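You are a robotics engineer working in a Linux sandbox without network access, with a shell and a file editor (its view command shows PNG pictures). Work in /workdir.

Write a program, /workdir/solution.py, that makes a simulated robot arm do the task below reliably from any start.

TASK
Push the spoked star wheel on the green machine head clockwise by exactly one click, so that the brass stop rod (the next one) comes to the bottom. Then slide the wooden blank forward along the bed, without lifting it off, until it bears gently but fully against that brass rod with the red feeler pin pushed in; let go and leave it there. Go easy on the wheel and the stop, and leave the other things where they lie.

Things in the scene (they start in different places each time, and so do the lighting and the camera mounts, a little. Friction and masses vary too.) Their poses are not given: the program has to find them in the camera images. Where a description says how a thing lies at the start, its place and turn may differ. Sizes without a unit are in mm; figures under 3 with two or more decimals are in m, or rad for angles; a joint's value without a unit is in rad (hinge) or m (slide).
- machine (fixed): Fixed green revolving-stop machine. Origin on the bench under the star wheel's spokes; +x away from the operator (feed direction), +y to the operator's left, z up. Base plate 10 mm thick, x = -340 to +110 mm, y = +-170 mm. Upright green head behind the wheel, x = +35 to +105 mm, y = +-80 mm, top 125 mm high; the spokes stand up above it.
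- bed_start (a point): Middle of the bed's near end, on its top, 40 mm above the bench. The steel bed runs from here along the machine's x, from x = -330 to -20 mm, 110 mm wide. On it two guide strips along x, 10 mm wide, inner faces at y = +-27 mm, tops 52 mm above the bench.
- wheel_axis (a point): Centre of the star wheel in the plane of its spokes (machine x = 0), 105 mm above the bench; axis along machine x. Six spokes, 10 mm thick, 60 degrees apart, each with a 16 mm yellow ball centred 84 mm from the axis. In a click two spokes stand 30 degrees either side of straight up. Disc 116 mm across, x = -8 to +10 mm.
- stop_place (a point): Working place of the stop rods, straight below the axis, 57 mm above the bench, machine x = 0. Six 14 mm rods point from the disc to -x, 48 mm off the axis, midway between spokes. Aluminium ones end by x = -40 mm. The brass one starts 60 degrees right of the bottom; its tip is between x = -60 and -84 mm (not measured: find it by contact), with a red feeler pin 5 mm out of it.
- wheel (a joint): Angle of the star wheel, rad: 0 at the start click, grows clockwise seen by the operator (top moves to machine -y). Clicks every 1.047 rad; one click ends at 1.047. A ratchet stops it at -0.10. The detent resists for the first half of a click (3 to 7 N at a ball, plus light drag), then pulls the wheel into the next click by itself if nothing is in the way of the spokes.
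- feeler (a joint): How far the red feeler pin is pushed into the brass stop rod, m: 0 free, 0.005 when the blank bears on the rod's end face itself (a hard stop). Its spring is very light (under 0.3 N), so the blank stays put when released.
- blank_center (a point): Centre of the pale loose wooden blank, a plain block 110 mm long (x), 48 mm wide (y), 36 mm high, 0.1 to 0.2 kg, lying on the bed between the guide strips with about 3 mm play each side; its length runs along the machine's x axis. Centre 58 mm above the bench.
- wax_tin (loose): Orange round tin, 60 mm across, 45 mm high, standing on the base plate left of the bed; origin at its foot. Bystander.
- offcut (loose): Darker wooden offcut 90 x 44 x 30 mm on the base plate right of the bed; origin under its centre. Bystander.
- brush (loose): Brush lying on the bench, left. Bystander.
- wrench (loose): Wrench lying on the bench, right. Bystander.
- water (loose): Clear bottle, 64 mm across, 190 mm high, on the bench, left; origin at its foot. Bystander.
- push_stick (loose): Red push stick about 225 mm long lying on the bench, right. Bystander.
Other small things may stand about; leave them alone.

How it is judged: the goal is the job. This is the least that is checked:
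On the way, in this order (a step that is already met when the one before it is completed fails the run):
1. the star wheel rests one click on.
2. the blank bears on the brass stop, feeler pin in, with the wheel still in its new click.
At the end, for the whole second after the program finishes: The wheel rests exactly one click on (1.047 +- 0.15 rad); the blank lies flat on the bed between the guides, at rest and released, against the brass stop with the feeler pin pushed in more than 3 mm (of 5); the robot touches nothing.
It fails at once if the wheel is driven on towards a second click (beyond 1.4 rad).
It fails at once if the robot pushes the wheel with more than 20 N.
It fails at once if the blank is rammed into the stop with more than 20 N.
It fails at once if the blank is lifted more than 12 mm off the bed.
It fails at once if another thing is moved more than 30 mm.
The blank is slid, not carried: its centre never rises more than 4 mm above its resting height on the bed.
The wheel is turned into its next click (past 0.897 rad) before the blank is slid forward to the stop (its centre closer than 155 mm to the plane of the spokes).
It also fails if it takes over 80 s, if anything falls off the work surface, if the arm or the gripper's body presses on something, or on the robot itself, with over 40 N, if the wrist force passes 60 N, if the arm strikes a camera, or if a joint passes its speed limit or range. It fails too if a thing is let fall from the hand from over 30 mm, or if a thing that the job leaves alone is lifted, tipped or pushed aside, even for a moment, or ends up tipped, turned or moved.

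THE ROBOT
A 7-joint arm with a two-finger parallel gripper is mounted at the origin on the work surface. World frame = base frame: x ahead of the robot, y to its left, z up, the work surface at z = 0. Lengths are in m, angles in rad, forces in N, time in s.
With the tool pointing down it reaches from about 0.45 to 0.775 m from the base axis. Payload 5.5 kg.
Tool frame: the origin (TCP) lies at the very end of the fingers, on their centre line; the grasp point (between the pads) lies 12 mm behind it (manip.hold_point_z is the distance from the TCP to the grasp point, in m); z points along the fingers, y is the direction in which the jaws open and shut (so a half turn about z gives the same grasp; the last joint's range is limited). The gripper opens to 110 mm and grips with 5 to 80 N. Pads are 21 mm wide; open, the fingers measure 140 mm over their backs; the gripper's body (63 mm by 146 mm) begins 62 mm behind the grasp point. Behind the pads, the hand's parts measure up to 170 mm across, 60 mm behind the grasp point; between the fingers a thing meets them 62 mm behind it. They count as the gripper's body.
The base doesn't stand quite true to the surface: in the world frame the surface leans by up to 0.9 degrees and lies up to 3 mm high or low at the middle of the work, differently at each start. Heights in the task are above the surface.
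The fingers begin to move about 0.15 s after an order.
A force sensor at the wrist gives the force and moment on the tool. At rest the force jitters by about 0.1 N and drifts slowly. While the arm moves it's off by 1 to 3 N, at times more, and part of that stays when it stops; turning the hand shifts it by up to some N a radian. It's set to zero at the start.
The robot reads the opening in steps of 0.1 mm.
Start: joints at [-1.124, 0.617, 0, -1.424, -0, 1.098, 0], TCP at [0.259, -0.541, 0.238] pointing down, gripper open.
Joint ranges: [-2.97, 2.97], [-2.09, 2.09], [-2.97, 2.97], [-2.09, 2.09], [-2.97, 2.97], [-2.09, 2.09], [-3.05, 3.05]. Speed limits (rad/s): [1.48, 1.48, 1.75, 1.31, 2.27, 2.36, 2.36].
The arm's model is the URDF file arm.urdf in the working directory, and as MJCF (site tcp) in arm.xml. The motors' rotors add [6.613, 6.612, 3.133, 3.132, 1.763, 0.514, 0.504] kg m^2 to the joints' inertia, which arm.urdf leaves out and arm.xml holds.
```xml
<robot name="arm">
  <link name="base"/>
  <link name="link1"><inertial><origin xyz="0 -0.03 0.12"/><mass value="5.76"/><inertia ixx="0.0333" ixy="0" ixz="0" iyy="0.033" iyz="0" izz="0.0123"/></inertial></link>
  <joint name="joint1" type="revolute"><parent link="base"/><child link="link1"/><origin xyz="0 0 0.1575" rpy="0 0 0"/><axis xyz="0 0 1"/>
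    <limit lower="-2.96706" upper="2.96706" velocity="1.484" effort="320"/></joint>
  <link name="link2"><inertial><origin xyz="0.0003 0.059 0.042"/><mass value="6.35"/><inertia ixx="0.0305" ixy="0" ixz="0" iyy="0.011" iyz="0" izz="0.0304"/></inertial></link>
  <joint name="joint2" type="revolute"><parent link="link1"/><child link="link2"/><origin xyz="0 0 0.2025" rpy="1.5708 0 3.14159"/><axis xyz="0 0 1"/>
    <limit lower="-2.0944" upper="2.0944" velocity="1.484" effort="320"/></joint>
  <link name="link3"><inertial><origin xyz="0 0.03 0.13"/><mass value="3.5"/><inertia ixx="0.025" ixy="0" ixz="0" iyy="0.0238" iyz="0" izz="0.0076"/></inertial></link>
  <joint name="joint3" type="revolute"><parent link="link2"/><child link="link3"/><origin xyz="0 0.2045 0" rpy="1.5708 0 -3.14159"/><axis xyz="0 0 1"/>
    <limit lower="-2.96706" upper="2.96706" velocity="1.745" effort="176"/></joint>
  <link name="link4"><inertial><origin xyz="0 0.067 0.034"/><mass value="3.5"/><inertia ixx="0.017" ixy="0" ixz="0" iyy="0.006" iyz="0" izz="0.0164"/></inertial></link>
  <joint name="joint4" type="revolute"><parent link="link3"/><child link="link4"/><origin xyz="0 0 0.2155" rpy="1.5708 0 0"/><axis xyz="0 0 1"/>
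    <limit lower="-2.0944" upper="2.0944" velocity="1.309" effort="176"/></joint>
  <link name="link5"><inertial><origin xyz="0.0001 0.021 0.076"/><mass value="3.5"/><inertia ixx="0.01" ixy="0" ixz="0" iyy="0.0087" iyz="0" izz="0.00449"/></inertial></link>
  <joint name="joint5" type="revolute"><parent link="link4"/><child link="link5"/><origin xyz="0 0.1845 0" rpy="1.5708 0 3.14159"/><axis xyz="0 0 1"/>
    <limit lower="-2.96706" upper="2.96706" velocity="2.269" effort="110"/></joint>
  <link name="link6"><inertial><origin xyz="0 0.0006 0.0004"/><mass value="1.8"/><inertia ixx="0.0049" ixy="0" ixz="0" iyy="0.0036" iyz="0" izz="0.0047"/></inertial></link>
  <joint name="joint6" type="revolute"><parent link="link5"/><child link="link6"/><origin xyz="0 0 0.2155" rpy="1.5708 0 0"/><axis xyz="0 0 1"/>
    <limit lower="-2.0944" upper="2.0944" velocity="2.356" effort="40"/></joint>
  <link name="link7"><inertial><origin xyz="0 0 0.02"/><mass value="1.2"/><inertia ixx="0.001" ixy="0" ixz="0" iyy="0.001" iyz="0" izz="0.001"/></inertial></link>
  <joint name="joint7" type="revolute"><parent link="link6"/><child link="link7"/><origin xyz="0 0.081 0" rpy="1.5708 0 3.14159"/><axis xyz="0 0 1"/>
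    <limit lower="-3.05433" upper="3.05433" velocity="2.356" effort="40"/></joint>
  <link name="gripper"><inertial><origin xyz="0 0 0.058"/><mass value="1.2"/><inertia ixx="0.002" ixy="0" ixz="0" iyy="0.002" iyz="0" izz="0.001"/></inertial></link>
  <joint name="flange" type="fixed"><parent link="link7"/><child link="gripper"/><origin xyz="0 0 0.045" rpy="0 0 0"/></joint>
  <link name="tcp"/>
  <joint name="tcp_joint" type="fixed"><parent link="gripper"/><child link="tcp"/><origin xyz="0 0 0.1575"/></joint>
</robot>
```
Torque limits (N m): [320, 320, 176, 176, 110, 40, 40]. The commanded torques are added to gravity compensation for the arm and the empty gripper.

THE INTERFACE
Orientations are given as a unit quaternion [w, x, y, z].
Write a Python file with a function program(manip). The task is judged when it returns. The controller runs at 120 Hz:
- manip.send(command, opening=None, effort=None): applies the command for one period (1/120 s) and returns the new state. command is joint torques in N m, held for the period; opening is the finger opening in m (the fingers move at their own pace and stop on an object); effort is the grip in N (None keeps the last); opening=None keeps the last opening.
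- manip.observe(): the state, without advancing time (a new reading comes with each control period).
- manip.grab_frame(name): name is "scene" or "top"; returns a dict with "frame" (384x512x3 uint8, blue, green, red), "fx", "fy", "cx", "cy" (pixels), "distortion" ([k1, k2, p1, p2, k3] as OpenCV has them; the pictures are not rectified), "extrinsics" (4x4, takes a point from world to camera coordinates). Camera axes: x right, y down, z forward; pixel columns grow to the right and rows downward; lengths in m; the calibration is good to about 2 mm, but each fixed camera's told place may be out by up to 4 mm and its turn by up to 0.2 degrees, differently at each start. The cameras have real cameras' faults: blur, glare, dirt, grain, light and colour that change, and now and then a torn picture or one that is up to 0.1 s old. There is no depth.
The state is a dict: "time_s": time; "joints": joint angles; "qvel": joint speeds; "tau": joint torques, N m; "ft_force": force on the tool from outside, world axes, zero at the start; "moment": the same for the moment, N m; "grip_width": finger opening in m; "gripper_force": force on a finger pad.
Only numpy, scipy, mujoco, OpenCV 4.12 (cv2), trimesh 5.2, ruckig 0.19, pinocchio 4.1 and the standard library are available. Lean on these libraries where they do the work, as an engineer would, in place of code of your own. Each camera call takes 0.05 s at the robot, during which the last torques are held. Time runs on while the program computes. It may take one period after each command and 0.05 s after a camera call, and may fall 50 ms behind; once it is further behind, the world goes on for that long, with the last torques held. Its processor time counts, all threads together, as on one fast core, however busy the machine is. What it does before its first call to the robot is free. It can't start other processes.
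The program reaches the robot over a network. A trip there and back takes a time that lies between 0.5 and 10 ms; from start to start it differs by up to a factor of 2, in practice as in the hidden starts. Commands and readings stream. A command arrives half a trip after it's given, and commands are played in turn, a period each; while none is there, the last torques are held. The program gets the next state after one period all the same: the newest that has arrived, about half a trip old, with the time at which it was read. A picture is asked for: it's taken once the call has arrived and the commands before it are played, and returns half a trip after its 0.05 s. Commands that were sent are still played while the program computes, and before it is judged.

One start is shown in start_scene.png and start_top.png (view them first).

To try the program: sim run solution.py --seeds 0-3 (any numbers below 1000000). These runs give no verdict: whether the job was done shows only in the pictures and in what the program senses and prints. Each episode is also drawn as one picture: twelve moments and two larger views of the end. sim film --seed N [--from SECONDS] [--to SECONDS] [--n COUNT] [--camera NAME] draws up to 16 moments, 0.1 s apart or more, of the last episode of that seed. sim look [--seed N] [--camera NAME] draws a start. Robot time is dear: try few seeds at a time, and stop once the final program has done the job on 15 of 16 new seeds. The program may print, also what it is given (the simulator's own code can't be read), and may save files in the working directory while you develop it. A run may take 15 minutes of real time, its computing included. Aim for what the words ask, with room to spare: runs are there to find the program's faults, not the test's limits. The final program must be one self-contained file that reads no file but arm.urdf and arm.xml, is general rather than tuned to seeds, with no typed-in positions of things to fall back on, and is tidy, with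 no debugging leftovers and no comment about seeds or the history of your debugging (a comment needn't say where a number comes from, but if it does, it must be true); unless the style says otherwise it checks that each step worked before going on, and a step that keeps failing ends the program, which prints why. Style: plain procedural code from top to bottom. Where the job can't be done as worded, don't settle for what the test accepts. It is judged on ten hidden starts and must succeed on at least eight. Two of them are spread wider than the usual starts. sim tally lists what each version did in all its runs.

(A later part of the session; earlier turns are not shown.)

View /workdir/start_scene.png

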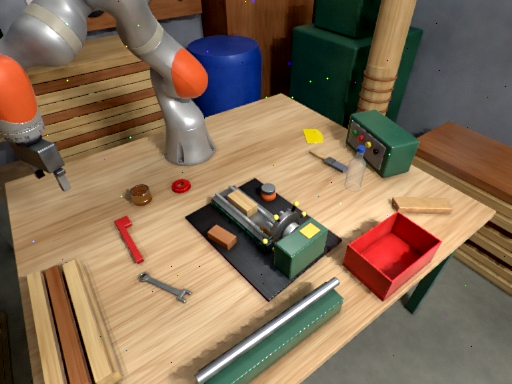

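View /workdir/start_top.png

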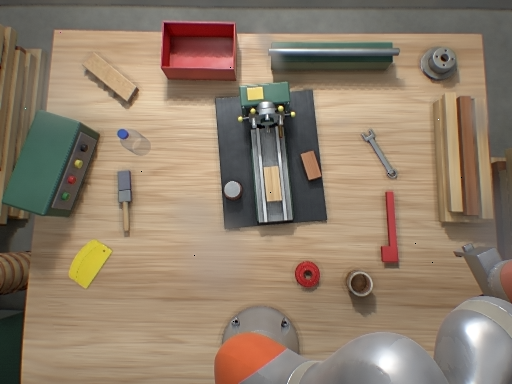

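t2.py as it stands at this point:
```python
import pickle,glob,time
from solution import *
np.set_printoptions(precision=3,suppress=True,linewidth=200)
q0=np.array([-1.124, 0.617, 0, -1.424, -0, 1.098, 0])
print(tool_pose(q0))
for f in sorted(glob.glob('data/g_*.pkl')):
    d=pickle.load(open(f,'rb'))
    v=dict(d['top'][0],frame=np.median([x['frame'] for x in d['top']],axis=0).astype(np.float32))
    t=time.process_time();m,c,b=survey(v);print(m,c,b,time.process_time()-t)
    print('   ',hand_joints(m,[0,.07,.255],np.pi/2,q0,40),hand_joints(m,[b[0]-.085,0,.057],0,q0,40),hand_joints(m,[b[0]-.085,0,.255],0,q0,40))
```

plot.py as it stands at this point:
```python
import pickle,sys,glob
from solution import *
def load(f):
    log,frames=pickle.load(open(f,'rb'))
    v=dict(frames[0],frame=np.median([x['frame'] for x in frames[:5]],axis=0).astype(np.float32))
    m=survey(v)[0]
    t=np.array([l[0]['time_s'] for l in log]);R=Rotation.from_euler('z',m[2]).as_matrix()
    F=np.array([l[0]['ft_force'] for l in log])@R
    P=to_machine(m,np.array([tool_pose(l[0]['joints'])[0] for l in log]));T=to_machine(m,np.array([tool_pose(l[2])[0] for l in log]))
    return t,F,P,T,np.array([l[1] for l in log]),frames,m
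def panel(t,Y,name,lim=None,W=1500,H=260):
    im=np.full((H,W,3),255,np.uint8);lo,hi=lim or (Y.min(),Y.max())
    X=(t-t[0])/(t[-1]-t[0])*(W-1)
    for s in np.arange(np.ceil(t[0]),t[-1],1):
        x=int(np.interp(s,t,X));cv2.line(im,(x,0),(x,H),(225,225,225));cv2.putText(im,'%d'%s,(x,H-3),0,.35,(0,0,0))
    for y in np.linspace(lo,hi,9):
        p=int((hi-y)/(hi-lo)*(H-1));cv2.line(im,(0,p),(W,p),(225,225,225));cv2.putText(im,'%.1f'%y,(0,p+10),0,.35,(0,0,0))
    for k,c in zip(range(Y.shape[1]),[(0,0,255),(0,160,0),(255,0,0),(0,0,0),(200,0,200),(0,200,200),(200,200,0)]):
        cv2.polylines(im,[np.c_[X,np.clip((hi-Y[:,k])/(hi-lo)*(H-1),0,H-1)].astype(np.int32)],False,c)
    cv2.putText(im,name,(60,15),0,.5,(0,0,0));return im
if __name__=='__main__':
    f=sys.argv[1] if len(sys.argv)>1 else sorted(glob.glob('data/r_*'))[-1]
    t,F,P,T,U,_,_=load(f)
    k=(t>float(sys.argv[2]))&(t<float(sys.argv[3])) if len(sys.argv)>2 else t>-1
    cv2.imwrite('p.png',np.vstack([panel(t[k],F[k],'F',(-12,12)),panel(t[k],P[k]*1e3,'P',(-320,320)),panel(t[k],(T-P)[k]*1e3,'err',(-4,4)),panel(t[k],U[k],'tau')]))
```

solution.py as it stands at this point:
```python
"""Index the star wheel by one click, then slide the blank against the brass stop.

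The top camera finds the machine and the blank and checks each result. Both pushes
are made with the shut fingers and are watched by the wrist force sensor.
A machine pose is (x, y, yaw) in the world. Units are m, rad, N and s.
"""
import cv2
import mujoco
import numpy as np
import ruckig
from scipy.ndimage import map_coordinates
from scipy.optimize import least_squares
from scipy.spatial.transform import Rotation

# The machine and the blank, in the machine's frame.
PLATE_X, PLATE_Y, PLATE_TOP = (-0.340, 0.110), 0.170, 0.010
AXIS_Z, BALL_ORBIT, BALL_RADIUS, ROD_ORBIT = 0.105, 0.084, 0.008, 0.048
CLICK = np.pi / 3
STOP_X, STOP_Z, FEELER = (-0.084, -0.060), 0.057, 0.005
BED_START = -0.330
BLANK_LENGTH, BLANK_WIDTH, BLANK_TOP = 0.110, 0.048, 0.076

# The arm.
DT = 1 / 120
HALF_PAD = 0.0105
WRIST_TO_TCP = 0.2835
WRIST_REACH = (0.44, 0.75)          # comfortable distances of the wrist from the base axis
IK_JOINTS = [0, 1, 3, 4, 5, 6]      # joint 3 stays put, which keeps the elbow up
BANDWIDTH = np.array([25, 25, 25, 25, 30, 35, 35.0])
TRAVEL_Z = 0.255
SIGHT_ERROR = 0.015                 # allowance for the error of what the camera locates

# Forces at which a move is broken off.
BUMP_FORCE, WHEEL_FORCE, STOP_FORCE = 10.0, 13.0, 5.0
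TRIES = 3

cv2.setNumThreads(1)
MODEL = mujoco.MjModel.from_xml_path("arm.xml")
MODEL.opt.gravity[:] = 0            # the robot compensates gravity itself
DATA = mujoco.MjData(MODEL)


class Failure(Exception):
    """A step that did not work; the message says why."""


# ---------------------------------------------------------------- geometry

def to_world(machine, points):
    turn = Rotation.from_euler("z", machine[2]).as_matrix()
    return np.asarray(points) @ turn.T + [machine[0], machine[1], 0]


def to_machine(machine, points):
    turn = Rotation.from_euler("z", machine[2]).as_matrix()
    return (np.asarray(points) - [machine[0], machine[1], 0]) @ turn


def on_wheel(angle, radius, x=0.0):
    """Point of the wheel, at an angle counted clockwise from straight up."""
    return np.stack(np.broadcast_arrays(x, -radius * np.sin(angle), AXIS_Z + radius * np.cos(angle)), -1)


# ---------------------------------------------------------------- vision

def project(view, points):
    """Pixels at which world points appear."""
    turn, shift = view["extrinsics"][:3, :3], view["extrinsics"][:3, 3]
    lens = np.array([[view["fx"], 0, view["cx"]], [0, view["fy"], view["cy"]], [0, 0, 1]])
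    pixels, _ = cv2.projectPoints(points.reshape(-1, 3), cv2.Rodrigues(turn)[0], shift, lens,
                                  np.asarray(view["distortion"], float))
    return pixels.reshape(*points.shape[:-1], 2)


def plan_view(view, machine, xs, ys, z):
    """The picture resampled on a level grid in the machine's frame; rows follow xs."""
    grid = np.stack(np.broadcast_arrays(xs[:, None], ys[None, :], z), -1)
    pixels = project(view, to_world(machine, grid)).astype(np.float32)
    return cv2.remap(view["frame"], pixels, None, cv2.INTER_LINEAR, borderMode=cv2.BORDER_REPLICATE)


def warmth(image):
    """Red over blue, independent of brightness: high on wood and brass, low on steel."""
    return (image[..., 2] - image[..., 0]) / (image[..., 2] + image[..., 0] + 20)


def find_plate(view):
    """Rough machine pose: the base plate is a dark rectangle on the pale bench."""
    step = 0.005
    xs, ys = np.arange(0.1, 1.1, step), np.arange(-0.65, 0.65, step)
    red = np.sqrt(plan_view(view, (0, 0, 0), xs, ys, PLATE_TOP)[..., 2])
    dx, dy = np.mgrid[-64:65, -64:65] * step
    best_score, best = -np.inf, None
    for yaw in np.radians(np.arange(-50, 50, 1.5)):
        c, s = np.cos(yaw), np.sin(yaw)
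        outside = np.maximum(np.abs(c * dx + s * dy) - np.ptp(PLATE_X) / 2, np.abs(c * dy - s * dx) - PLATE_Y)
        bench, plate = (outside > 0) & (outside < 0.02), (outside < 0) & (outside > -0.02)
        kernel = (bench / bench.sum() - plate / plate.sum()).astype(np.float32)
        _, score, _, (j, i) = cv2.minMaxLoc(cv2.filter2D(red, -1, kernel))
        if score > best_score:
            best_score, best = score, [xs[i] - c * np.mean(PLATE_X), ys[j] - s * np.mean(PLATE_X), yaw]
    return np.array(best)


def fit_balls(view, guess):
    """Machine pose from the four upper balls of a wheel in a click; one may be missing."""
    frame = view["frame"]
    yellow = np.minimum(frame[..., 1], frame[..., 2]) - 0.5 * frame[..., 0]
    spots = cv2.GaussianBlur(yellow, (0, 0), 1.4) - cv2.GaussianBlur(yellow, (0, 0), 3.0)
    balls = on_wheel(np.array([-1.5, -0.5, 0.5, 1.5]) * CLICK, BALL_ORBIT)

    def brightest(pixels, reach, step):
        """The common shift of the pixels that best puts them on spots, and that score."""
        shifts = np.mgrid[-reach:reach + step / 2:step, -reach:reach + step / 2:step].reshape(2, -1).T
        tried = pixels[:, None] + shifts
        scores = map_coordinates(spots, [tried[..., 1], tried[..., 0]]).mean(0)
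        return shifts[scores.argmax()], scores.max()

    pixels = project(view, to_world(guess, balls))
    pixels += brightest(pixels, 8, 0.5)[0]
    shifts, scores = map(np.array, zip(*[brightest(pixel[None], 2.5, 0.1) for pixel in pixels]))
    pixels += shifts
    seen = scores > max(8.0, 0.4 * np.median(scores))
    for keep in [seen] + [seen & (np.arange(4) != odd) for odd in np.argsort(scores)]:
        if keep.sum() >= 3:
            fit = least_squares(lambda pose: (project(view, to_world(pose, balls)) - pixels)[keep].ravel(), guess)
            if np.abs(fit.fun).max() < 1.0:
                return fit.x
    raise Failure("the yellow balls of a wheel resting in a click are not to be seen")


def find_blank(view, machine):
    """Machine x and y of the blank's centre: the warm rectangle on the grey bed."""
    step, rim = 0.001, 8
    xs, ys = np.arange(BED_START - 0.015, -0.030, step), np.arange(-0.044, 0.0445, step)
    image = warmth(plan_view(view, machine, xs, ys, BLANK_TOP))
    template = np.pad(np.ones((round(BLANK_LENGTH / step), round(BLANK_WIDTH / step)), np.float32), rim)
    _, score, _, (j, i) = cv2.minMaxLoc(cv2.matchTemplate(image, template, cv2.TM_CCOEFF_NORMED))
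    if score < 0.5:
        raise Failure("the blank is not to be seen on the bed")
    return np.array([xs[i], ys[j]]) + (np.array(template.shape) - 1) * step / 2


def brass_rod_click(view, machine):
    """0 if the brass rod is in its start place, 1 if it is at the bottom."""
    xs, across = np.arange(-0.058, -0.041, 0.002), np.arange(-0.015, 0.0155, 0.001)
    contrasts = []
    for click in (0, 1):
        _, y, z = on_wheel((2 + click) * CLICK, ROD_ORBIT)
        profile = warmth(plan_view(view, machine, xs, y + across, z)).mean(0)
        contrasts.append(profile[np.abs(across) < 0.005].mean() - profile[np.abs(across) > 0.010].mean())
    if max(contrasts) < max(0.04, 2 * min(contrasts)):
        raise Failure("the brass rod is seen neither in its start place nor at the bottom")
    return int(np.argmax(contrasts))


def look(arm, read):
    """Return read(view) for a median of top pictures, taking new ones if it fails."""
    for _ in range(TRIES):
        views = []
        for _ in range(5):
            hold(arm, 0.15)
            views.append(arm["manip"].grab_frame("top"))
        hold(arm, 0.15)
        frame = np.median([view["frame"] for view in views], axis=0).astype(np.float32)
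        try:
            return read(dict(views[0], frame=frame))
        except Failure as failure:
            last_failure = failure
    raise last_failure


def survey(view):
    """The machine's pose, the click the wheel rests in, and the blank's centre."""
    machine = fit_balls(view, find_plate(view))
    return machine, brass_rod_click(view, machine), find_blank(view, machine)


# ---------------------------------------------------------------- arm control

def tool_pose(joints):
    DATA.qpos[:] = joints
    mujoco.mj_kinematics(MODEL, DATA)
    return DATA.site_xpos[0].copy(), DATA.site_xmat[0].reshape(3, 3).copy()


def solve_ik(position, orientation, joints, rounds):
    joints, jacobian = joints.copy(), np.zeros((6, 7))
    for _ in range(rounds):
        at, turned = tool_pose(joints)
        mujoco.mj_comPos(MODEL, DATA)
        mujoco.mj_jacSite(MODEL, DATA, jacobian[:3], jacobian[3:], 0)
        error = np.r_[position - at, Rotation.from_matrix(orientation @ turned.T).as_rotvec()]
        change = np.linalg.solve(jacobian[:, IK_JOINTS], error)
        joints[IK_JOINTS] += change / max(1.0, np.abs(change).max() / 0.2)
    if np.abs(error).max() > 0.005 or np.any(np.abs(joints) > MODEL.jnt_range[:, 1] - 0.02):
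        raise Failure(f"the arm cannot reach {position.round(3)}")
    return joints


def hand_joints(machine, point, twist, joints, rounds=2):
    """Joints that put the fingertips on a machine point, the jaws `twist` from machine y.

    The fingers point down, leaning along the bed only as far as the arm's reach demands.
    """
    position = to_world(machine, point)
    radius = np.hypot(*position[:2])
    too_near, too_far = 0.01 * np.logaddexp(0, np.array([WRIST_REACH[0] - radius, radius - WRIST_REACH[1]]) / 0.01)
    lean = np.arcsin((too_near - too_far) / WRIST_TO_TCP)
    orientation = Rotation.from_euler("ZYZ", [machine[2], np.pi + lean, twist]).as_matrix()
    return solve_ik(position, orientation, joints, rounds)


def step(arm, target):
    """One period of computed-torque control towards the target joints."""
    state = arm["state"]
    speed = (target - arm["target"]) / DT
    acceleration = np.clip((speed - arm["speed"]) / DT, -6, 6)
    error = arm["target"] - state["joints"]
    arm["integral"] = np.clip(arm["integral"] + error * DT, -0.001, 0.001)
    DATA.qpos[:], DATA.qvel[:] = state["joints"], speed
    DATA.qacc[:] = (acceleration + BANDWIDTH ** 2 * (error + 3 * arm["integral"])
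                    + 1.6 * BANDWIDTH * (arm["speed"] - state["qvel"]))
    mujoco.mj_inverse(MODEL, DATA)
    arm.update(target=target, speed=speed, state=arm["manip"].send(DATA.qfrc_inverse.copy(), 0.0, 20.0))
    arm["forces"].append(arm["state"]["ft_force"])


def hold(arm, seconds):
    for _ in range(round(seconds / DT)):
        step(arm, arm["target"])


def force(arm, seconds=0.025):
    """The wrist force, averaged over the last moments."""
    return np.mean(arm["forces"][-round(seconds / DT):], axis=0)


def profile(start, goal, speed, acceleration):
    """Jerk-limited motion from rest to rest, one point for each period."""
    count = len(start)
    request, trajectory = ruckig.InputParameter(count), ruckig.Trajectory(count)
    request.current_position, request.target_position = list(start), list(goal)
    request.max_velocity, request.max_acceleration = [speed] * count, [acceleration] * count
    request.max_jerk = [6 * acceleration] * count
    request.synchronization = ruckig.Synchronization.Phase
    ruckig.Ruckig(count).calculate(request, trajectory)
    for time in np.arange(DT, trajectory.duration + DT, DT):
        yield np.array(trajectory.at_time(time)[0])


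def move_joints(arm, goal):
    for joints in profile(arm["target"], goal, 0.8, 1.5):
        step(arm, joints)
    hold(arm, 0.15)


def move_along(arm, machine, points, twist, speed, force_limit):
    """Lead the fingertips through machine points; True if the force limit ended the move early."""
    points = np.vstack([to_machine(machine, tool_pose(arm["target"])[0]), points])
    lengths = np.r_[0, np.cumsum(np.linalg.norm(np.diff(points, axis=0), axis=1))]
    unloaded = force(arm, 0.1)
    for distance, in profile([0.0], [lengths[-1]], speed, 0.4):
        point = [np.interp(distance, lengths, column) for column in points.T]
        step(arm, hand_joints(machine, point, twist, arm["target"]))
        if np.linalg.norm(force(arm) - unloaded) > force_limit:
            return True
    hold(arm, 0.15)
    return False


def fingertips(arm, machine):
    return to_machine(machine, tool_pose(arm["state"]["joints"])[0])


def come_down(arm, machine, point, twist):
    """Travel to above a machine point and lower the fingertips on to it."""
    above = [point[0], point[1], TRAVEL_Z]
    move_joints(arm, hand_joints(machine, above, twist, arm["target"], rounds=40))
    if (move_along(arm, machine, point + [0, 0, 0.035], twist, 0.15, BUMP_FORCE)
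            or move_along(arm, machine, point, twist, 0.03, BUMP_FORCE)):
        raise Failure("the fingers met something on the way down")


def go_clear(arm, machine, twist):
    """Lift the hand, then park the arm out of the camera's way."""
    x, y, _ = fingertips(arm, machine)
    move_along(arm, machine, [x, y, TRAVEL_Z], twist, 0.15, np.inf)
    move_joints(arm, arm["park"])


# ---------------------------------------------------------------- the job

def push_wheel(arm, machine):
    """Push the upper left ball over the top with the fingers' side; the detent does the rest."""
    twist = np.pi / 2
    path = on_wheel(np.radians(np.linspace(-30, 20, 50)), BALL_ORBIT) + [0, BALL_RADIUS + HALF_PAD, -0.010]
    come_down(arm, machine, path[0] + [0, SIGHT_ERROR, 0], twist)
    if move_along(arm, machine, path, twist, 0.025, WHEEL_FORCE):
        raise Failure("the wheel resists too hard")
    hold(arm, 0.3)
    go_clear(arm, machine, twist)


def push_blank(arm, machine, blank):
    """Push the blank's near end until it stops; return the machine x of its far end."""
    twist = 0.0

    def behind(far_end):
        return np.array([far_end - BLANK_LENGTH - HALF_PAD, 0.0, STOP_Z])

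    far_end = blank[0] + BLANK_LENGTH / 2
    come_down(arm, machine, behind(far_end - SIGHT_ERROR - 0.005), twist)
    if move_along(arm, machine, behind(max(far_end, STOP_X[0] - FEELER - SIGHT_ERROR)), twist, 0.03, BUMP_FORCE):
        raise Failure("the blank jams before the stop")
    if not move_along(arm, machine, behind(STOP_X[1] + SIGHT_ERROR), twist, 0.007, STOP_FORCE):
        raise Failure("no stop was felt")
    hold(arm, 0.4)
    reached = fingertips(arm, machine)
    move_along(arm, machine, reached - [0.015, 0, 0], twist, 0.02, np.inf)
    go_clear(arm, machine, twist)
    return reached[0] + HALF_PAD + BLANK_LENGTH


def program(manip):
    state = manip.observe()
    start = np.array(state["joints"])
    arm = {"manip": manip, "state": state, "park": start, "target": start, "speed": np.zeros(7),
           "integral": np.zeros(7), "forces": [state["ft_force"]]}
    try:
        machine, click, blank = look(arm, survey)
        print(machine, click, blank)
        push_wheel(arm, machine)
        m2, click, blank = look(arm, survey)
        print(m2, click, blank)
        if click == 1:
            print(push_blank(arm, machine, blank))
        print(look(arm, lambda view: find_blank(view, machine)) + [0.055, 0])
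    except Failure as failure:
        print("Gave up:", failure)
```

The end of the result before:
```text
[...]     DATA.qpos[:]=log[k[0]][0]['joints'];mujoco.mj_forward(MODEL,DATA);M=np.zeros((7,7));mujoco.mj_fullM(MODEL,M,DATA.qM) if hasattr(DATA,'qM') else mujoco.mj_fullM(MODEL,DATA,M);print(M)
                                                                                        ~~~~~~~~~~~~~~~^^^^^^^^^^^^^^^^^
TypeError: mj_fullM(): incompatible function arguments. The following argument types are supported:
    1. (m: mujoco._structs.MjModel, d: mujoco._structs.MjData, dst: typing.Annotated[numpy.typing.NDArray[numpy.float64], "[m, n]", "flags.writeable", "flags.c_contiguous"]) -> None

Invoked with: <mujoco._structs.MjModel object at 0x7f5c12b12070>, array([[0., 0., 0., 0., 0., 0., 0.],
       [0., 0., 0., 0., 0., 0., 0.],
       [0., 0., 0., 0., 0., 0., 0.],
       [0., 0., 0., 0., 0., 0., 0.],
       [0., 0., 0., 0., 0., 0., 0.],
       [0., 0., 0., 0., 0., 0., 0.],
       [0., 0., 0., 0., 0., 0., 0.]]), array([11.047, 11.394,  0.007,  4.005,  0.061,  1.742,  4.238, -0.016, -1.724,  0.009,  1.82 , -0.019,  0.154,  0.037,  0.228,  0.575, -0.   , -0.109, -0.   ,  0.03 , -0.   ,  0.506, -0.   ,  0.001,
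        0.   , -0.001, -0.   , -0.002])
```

```bash
cd /workdir; python - <<'E'
s=open('solution.py').read()
a=s.index('def step(arm');b=s.index('def hold(')
s=s[:a]+'''def send(arm, torques):
    """Apply torques for one period, with the fingers shut, and take in the new readings."""
    old, new = arm["state"], arm["manip"].send(torques, 0.0, GRIP)
    if new["time_s"] > old["time_s"]:
        arm["link_speed"] = (new["joints"] - old["joints"]) / (new["time_s"] - old["time_s"])
    arm["state"] = new
    arm["forces"].append(new["ft_force"])


def step(arm, target):
    """One period of computed-torque control towards the target joints.

    Rotors and links swing against each other on the springy joints. The damping acts on
    their common momentum, so that the network's delay cannot feed that swing.
    """
    state = arm["state"]
    speed = (target - arm["target"]) / DT
    acceleration = np.clip((speed - arm["speed"]) / DT, -3, 3)
    error = arm["target"] - state["joints"]
    arm["integral"] = np.clip(arm["integral"] + error * DT, -0.001, 0.001)
    DATA.qpos[:], DATA.qvel[:] = state["joints"], speed
    DATA.qacc[:] = acceleration + STIFFNESS * (error + 2 * arm["integral"]) + DAMPING * (arm["speed"] - arm["link_speed"])
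    mujoco.mj_inverse(MODEL, DATA)
    arm.update(target=target, speed=speed)
    send(arm, DATA.qfrc_inverse + DAMPING * MODEL.dof_armature * (arm["link_speed"] - state["qvel"]))


'''+s[b:]
s=s.replace("BANDWIDTH = np.array([25, 25, 25, 25, 30, 35, 35.0])","STIFFNESS, DAMPING = 290.0, 24.0    # joint gains for unit inertia\nGRIP = 20.0")
s=s.replace('''        views = []
        for _ in range(5):
            hold(arm, 0.15)
            views.append(arm["manip"].grab_frame("top"))
        hold(arm, 0.15)
''','''        hold(arm, 0.3)
        send(arm, np.zeros(7))      # the last torques stay on while the program looks
        views = [arm["manip"].grab_frame("top") for _ in range(7)]
''')
s=s.replace('''"integral": np.zeros(7),''','''"link_speed": np.zeros(7), "integral": np.zeros(7),''')
s=s.replace('''    path = on_wheel(np.radians(np.linspace(-30, 20, 50)), BALL_ORBIT) + [0, BALL_RADIUS + HALF_PAD, -0.010]
    come_down(arm, machine, path[0] + [0, SIGHT_ERROR, 0], twist)
''','''    ball_y = np.linspace(BALL_ORBIT / 2 + SIGHT_ERROR, -BALL_ORBIT / 3, 400)
    # The path climbs a little faster than the ball, so that the pads' friction helps the turn.
    heights = AXIS_Z + BALL_ORBIT - 0.011 - 8.7 * (ball_y + 0.010) ** 2
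    path = np.c_[np.zeros_like(ball_y), ball_y + BALL_RADIUS + HALF_PAD, heights]
    come_down(arm, machine, path[0], twist)
''')
open('solution.py','w').write(s)
E
cat solution.py wrap.txt > dev.py; sim run dev.py --seeds 0; sed -i 's/frames\[:5\]/frames[:7]/' plot.py; python plot.py
```

View /workdir/p.png

```text
seed 0: ran (36.34 s, 0.51 s of it while the program computed)
  peaks (forces smoothed over 0.04 s; joint_speed as a share of its limit): {'wrist_N': 5.1, 'joint_speed': 0.54}
  printed:
    [ 0.71206345 -0.10202484 -0.19760125] 0 [-0.1945 -0.0025]
    [ 0.712324   -0.10114739 -0.18984009] 1 [-0.1945 -0.0015]
    -0.07361038950906786
    [-0.0765 -0.0035]
    data/r_1799218088429.pkl
seed 0 drawn, picture: /workdir/pics/film_13_0.png
1 run
```

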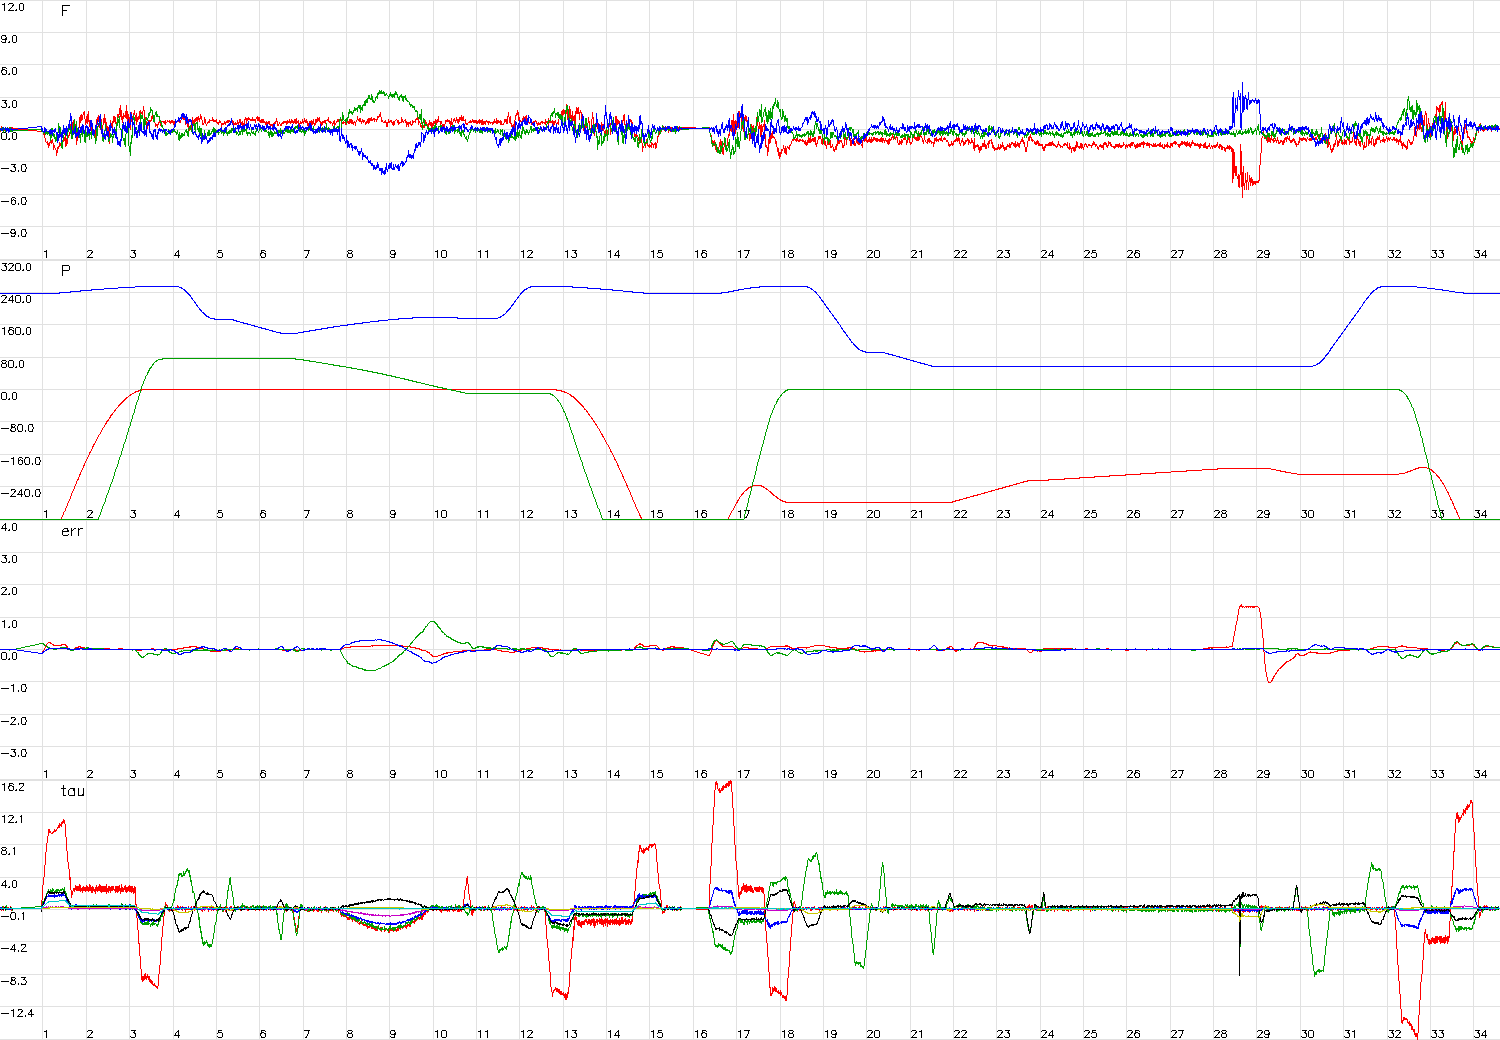

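```bash
cd /workdir; python plot.py $(ls data/r_* | tail -1) 27 31; cat > sheet.py <<'E'
from plot import *
fs=sorted(glob.glob('data/r_*'))[-int(sys.argv[1]):]
tiles=[]
for f in fs:
    t,F,P,T,U,fr,m=load(f)
    vs=[dict(fr[0],frame=np.median([x['frame'] for x in fr[i:i+7]],axis=0).astype(np.float32)) for i in range(0,len(fr),7)]
    im=np.hstack([plan_view(v,m,np.arange(.04,-.3,-.001),np.arange(.095,-.095,-.001),.066) for v in vs[-2:]]).astype(np.uint8)
    cv2.putText(im,f[-10:-4],(0,330),0,.5,(0,255,0));tiles.append(im)
while len(tiles)%4:tiles.append(tiles[0]*0)
cv2.imwrite('o.png',np.vstack([np.hstack(tiles[i:i+4]) for i in range(0,len(tiles),4)]))
E
python sheet.py 1
```

View /workdir/o.png

View /workdir/p.png

View /workdir/pics/film_13_0.png

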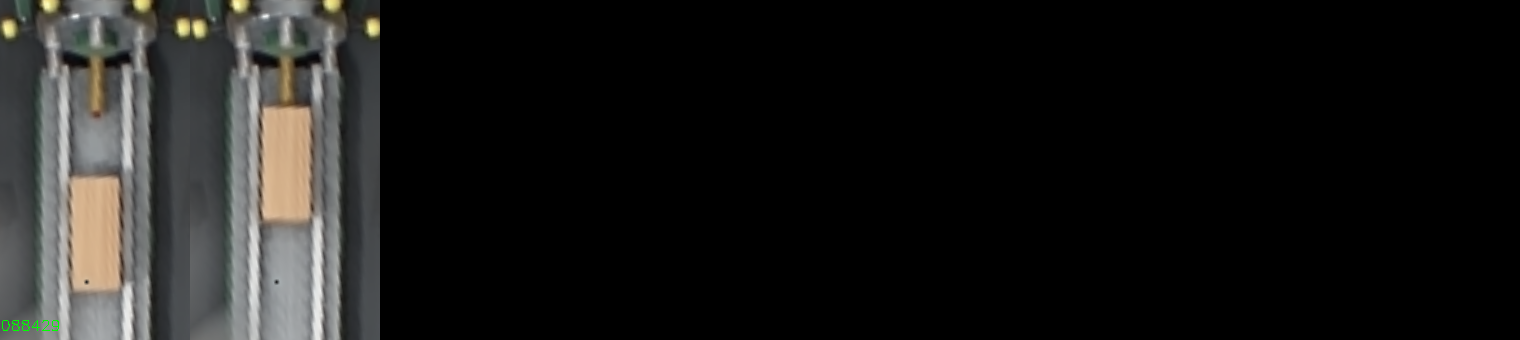

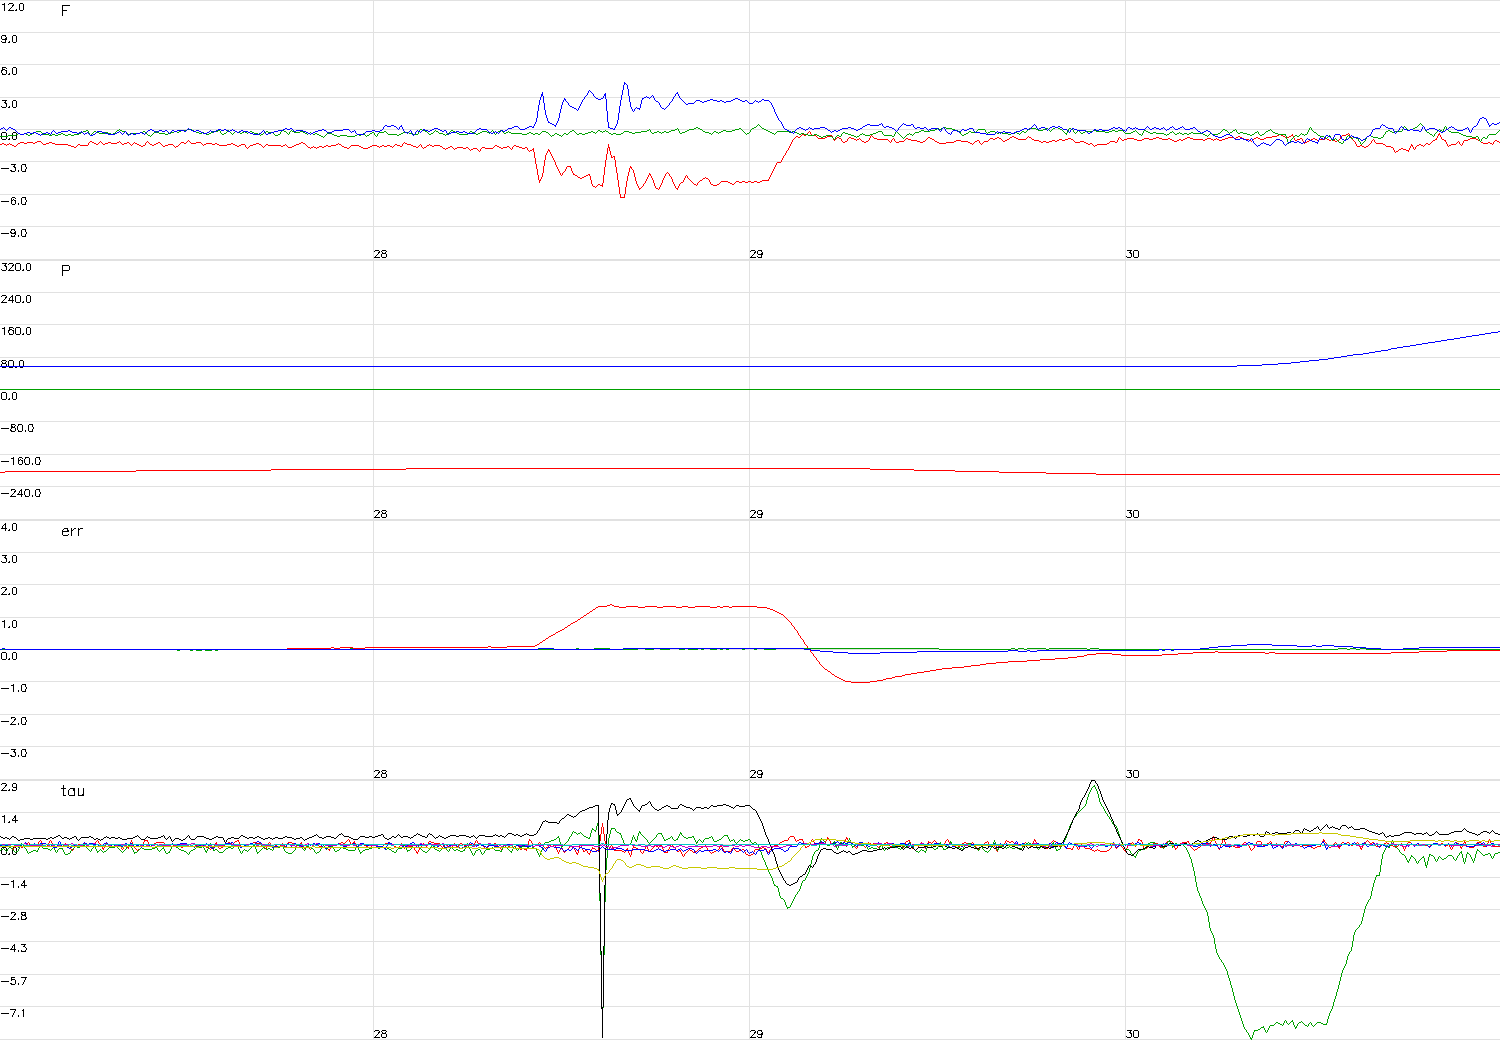

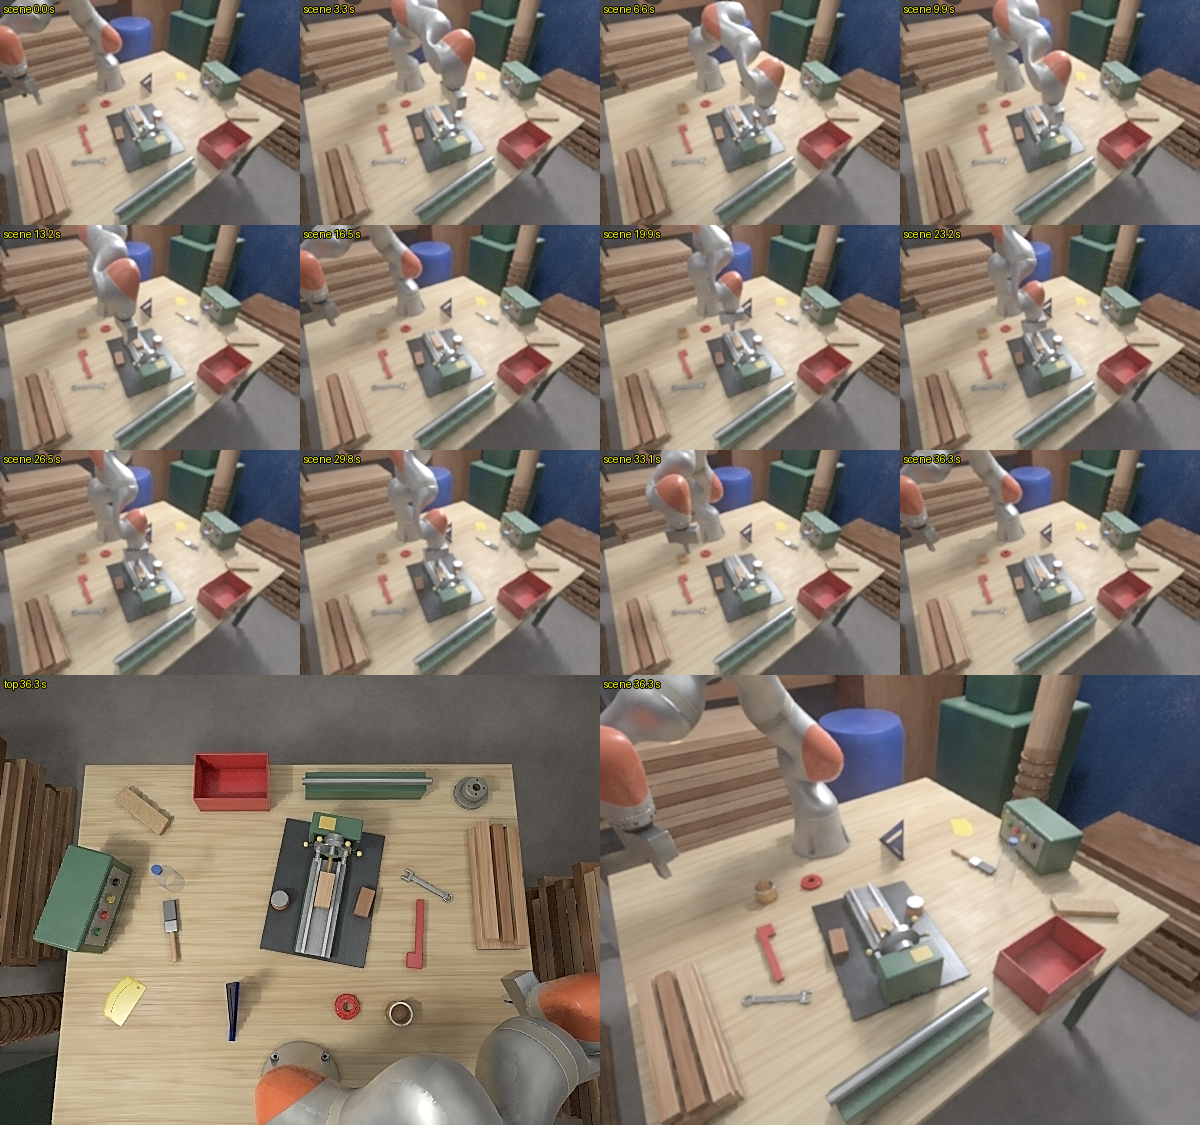

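```bash
cd /workdir; python - <<'E'
s=open('solution.py').read()
s=s.replace('''TRIES = 3
''','''LOOKS, PUSHES = 4, 2                # tries before the program gives up
''').replace('''BUMP_FORCE, WHEEL_FORCE, STOP_FORCE = 10.0, 13.0, 5.0
''','''BUMP_FORCE, WHEEL_FORCE, STOP_FORCE = 10.0, 14.0, 5.0

''')
a=s.index('def brass_rod_click');b=s.index('# ---------------------------------------------------------------- arm control')
s=s[:a]+'''def find_machine(view):
    return fit_balls(view, find_plate(view))


def wheel_has_clicked(view, machine):
    """True if the wheel rests with the brass rod at the bottom, False if in its start click."""
    fit_balls(view, machine)
    xs, across = np.arange(-0.058, -0.041, 0.002), np.arange(-0.015, 0.0155, 0.001)
    contrasts = []
    for angle in (np.pi - CLICK, np.pi):
        _, y, z = on_wheel(angle, ROD_ORBIT)
        section = warmth(plan_view(view, machine, xs, y + across, z)).mean(0)
        contrasts.append(section[np.abs(across) < 0.005].mean() - section[np.abs(across) > 0.010].mean())
    at_start, at_bottom = contrasts
    if abs(at_bottom - at_start) < 0.03:
        raise Failure("the brass rod is seen neither in its start place nor at the bottom")
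    return at_bottom > at_start


def look(arm, read, *known):
    """Apply `read` to a median of top pictures, taking new ones if it fails."""
    for _ in range(LOOKS):
        hold(arm, 0.3)
        send(arm, np.zeros(7))      # the last torques stay on while the program looks
        views = [arm["manip"].grab_frame("top") for _ in range(7)]
        frame = np.median([view["frame"] for view in views], axis=0).astype(np.float32)
        try:
            return read(dict(views[0], frame=frame), *known)
        except Failure as failure:
            last_failure = failure
    raise last_failure


'''+s[b:]
s=s.replace('''        if np.linalg.norm(force(arm) - unloaded) > force_limit:
            return True
''','''        if np.linalg.norm(force(arm) - unloaded) > force_limit:
            for share in np.linspace(0.8, 0, 5):
                step(arm, arm["target"] + share * arm["speed"] * DT)
            return True
''')
a=s.index('def come_down')
s=s[:a]+'''def come_down(arm, machine, point, twist):
    """Travel to above a machine point and lower the fingertips to it; True if they got there."""
    move_joints(arm, hand_joints(machine, [point[0], point[1], TRAVEL_Z], twist, arm["target"], rounds=40))
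    bumped = (move_along(arm, machine, point + [0, 0, 0.035], twist, 0.15, BUMP_FORCE)
              or move_along(arm, machine, point, twist, 0.03, BUMP_FORCE))
    if bumped:
        print("The fingers met something on the way down.")
    return not bumped


def back_off(arm, machine, shift, twist):
    move_along(arm, machine, fingertips(arm, machine) + shift, twist, 0.02, np.inf)


def go_clear(arm, machine, twist):
    """Lift the hand, then park the arm out of the camera's way."""
    x, y, _ = fingertips(arm, machine)
    move_along(arm, machine, [x, y, TRAVEL_Z], twist, 0.15, np.inf)
    move_joints(arm, arm["park"])


# ---------------------------------------------------------------- the job

def push_wheel(arm, machine):
    """Push the upper left ball over the top with the fingers' side; the detent does the rest."""
    twist = np.pi / 2
    ball_y = np.linspace(BALL_ORBIT / 2 + SIGHT_ERROR, -BALL_ORBIT / 3, 400)
    # The path climbs a little faster than the ball, so that the pads' friction helps the turn.
    heights = AXIS_Z + BALL_ORBIT - 0.011 - 8.7 * (ball_y + 0.010) ** 2
    path = np.c_[np.zeros_like(ball_y), ball_y + BALL_RADIUS + HALF_PAD, heights]
    if come_down(arm, machine, path[0], twist):
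        if move_along(arm, machine, path, twist, 0.025, WHEEL_FORCE):
            print("The wheel resisted too hard.")
            back_off(arm, machine, [0, 0.010, 0], twist)
        hold(arm, 0.3)
    go_clear(arm, machine, twist)


def push_blank(arm, machine, blank):
    """Push the blank from behind; return the machine x at which its far end bore on a stop, or None."""
    twist, stop_x = 0.0, None

    def behind(far_end):
        return np.array([far_end - BLANK_LENGTH - HALF_PAD, blank[1] / 2, STOP_Z])

    far_end = blank[0] + BLANK_LENGTH / 2
    slow_from = min(STOP_X[0] - FEELER - SIGHT_ERROR, np.inf)
    if come_down(arm, machine, behind(far_end - SIGHT_ERROR - 0.010), twist):
        if far_end - SIGHT_ERROR < slow_from and move_along(arm, machine, behind(slow_from), twist, 0.03, BUMP_FORCE):
            print("The blank jammed before the stop.")
        elif not move_along(arm, machine, behind(STOP_X[1] + SIGHT_ERROR), twist, 0.007, STOP_FORCE):
            print("No stop was felt.")
        hold(arm, 0.4)
        loaded, reached = force(arm, 0.2), fingertips(arm, machine)
        back_off(arm, machine, [-0.015, 0, 0], twist)
        if np.linalg.norm(loaded - force(arm, 0.1)) > STOP_FORCE / 2:
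            stop_x = reached[0] + HALF_PAD + BLANK_LENGTH
    go_clear(arm, machine, twist)
    return stop_x


def do_job(arm):
    machine = look(arm, find_machine)
    print(f"Machine at x {machine[0]:.3f}, y {machine[1]:.3f}, turned {machine[2]:.3f}.")

    for _ in range(PUSHES):
        push_wheel(arm, machine)
        if look(arm, wheel_has_clicked, machine):
            break
        print("The wheel is still in its start click.")
    else:
        raise Failure("the wheel would not go into its next click")
    print("The wheel rests one click on, with the brass rod at the bottom.")

    blank = look(arm, find_blank, machine)
    for _ in range(PUSHES):
        felt = push_blank(arm, machine, blank)
        blank = look(arm, find_blank, machine)
        seen = blank[0] + BLANK_LENGTH / 2
        if felt is not None and abs(felt - seen) < SIGHT_ERROR and STOP_X[0] - FEELER < seen < STOP_X[1] + FEELER:
            break
        print(f"The blank, its far end seen at x {seen:.4f}, is not shown to bear on the stop.")
    else:
        raise Failure("the blank would not come to bear on the brass stop")
    look(arm, fit_balls, machine)
    print(f"Done: the blank bears on the stop, felt at x {felt:.4f} and seen at x {seen:.4f}.")


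def program(manip):
    state = manip.observe()
    start = np.array(state["joints"])
    arm = {"manip": manip, "state": state, "park": start, "target": start, "speed": np.zeros(7),
           "link_speed": np.zeros(7), "integral": np.zeros(7), "forces": [state["ft_force"]]}
    try:
        do_job(arm)
    except Failure as failure:
        print(f"Gave up: {failure}.")
'''
s=s.replace("min(STOP_X[0] - FEELER - SIGHT_ERROR, np.inf)","STOP_X[0] - FEELER - SIGHT_ERROR").replace("blank[1] / 2","blank[1]")
open('solution.py','w').write(s)
E
sed -i 's/survey(v)\[0\]/find_machine(v)/' plot.py
cat > stress.py <<'E'
import pickle,glob
from solution import *
rng=np.random.default_rng(0)
views=[]
for f in sorted(glob.glob('data/g_*.pkl')):
    d=pickle.load(open(f,'rb'))['top'];views.append((dict(d[0],frame=np.median([x['frame'] for x in d],axis=0).astype(np.float32)),False))
for f in sorted(glob.glob('data/r_*.pkl'))[1:]:
    d=pickle.load(open(f,'rb'))[1][7:14];views.append((dict(d[0],frame=np.median([x['frame'] for x in d],axis=0).astype(np.float32)),True))
V,U=np.mgrid[:384,:512]
def spot(im,c,s,a,col): w=(a*np.exp(-((U-c[0])**2+(V-c[1])**2)/2/s/s))[...,None];return im*(1-w)+w*col
ops={'dark':lambda im,c:im*.35,'bright':lambda im,c:im*1.7,'blur':lambda im,c:cv2.GaussianBlur(im,(0,0),1.4),'blue':lambda im,c:im*[1.3,1,.75],'red':lambda im,c:im*[.7,1,1.25],
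'glare':lambda im,c:spot(im,c+rng.normal(0,20,2),45,.7,255),'dirt':lambda im,c:spot(im,c+rng.normal(0,12,2),12,.75,np.array([50,60,70])),'noise':lambda im,c:im+rng.normal(0,10,im.shape)}
for n,op in ops.items():
    res=[]
    for v,cl in views:
        m=find_machine(v);b=find_blank(v,m);c=project(v,to_world(m,[[-.05,0,.1]]))[0]
        w=dict(v,frame=np.clip(op(v['frame'],c),0,255).astype(np.float32))
        try:
            m2=find_machine(w);b2=find_blank(w,m2);k=wheel_has_clicked(w,m2)
            res.append('%.0f/%.0f%s'%(np.linalg.norm((m2-m)[:2])*1e3,np.linalg.norm(to_world(m2,[*b2,0])-to_world(m,[*b,0]))*1e3,'' if k==cl else 'WRONG'))
        except Failure as e: res.append('F:'+str(e)[4:12])
    print(n,res)
E
python stress.py; cat solution.py wrap.txt > dev.py; sim run dev.py --seeds 10-13; python sheet.py 4
```

View /workdir/o.png

```text
dark ['0/0', '0/0', '0/1', '0/1', '0/0', '0/5', '0/0', '0/1', '0/0', '0/0', '0/0']
bright ['F:blank is', '2/11', '1/5', '1/99', '1/9', 'F:blank is', 'F:blank is', 'F:blank is', '1/1', 'F:blank is', '2/12']
blur ['0/0', '0/2', '1/3', '0/1', '0/2', '0/4', '0/2', '1/2', '0/1', '0/3', '0/1']
blue ['1/2', '1/1', '1/0', '1/1', '1/1', '1/0', '1/1', '0/1', '1/0', '2/2', '1/0']
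red ['0/5', '0/0', '0/1', '0/2', '0/0', '0/1', '0/4', '0/1', '0/1', '0/15', '0/0']
glare ['0/3', '0/4', '0/4', '0/1', '0/2', '0/5', '0/3', '0/1', '0/4', '0/5', '0/4']
dirt ['0/0', '0/0', '0/0', '0/0', '0/1', '0/0', '0/0', '0/0', '0/1', '0/1', '0/0']
noise ['0/1', '0/1', '0/1', '0/1', '0/1', '0/6', '0/2', '0/1', '0/0', '0/2', '0/0']
seed 10: ran (38.9 s, 0.39 s of it while the program computed)
  peaks (forces smoothed over 0.04 s; joint_speed as a share of its limit): {'wrist_N': 6.97, 'joint_speed': 0.54}
  printed:
    Machine at x 0.700, y -0.120, turned -0.141.
    The wheel rests one click on, with the brass rod at the bottom.
    Done: the blank bears on the stop, felt at x -0.0664 and seen at x -0.0725.
    data/r_1799218296698.pkl
seed 11: ran (42.18 s, 0.34 s of it while the program computed)
  peaks (forces smoothed over 0.04 s; joint_speed as a share of its limit): {'wrist_N': 5.25, 'joint_speed': 0.54}
  printed:
    Machine at x 0.667, y 0.098, turned -0.179.
    The wheel rests one click on, with the brass rod at the bottom.
    Done: the blank bears on the stop, felt at x -0.0618 and seen at x -0.0695.
    data/r_1799218299208.pkl
seed 12: ran (40.09 s, 0.42 s of it while the program computed)
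  peaks (forces smoothed over 0.04 s; joint_speed as a share of its limit): {'wrist_N': 6.69, 'joint_speed': 0.54}
  printed:
    Machine at x 0.671, y 0.163, turned -0.125.
    The wheel rests one click on, with the brass rod at the bottom.
    Done: the blank bears on the stop, felt at x -0.0772 and seen at x -0.0805.
    data/r_1799218295268.pkl
seed 13: ran (40.7 s, 0.37 s of it while the program computed)
  peaks (forces smoothed over 0.04 s; joint_speed as a share of its limit): {'wrist_N': 6.8, 'joint_speed': 0.54}
  printed:
    Machine at x 0.676, y 0.206, turned -0.096.
    The wheel rests one click on, with the brass rod at the bottom.
    Done: the blank bears on the stop, felt at x -0.0772 and seen at x -0.0735.
    data/r_1799218297567.pkl
seed 10 drawn, picture: /workdir/pics/film_17_10.png
seed 11 drawn, picture: /workdir/pics/film_17_11.png
seed 12 drawn, picture: /workdir/pics/film_17_12.png
seed 13 drawn, picture: /workdir/pics/film_17_13.png
4 run
```

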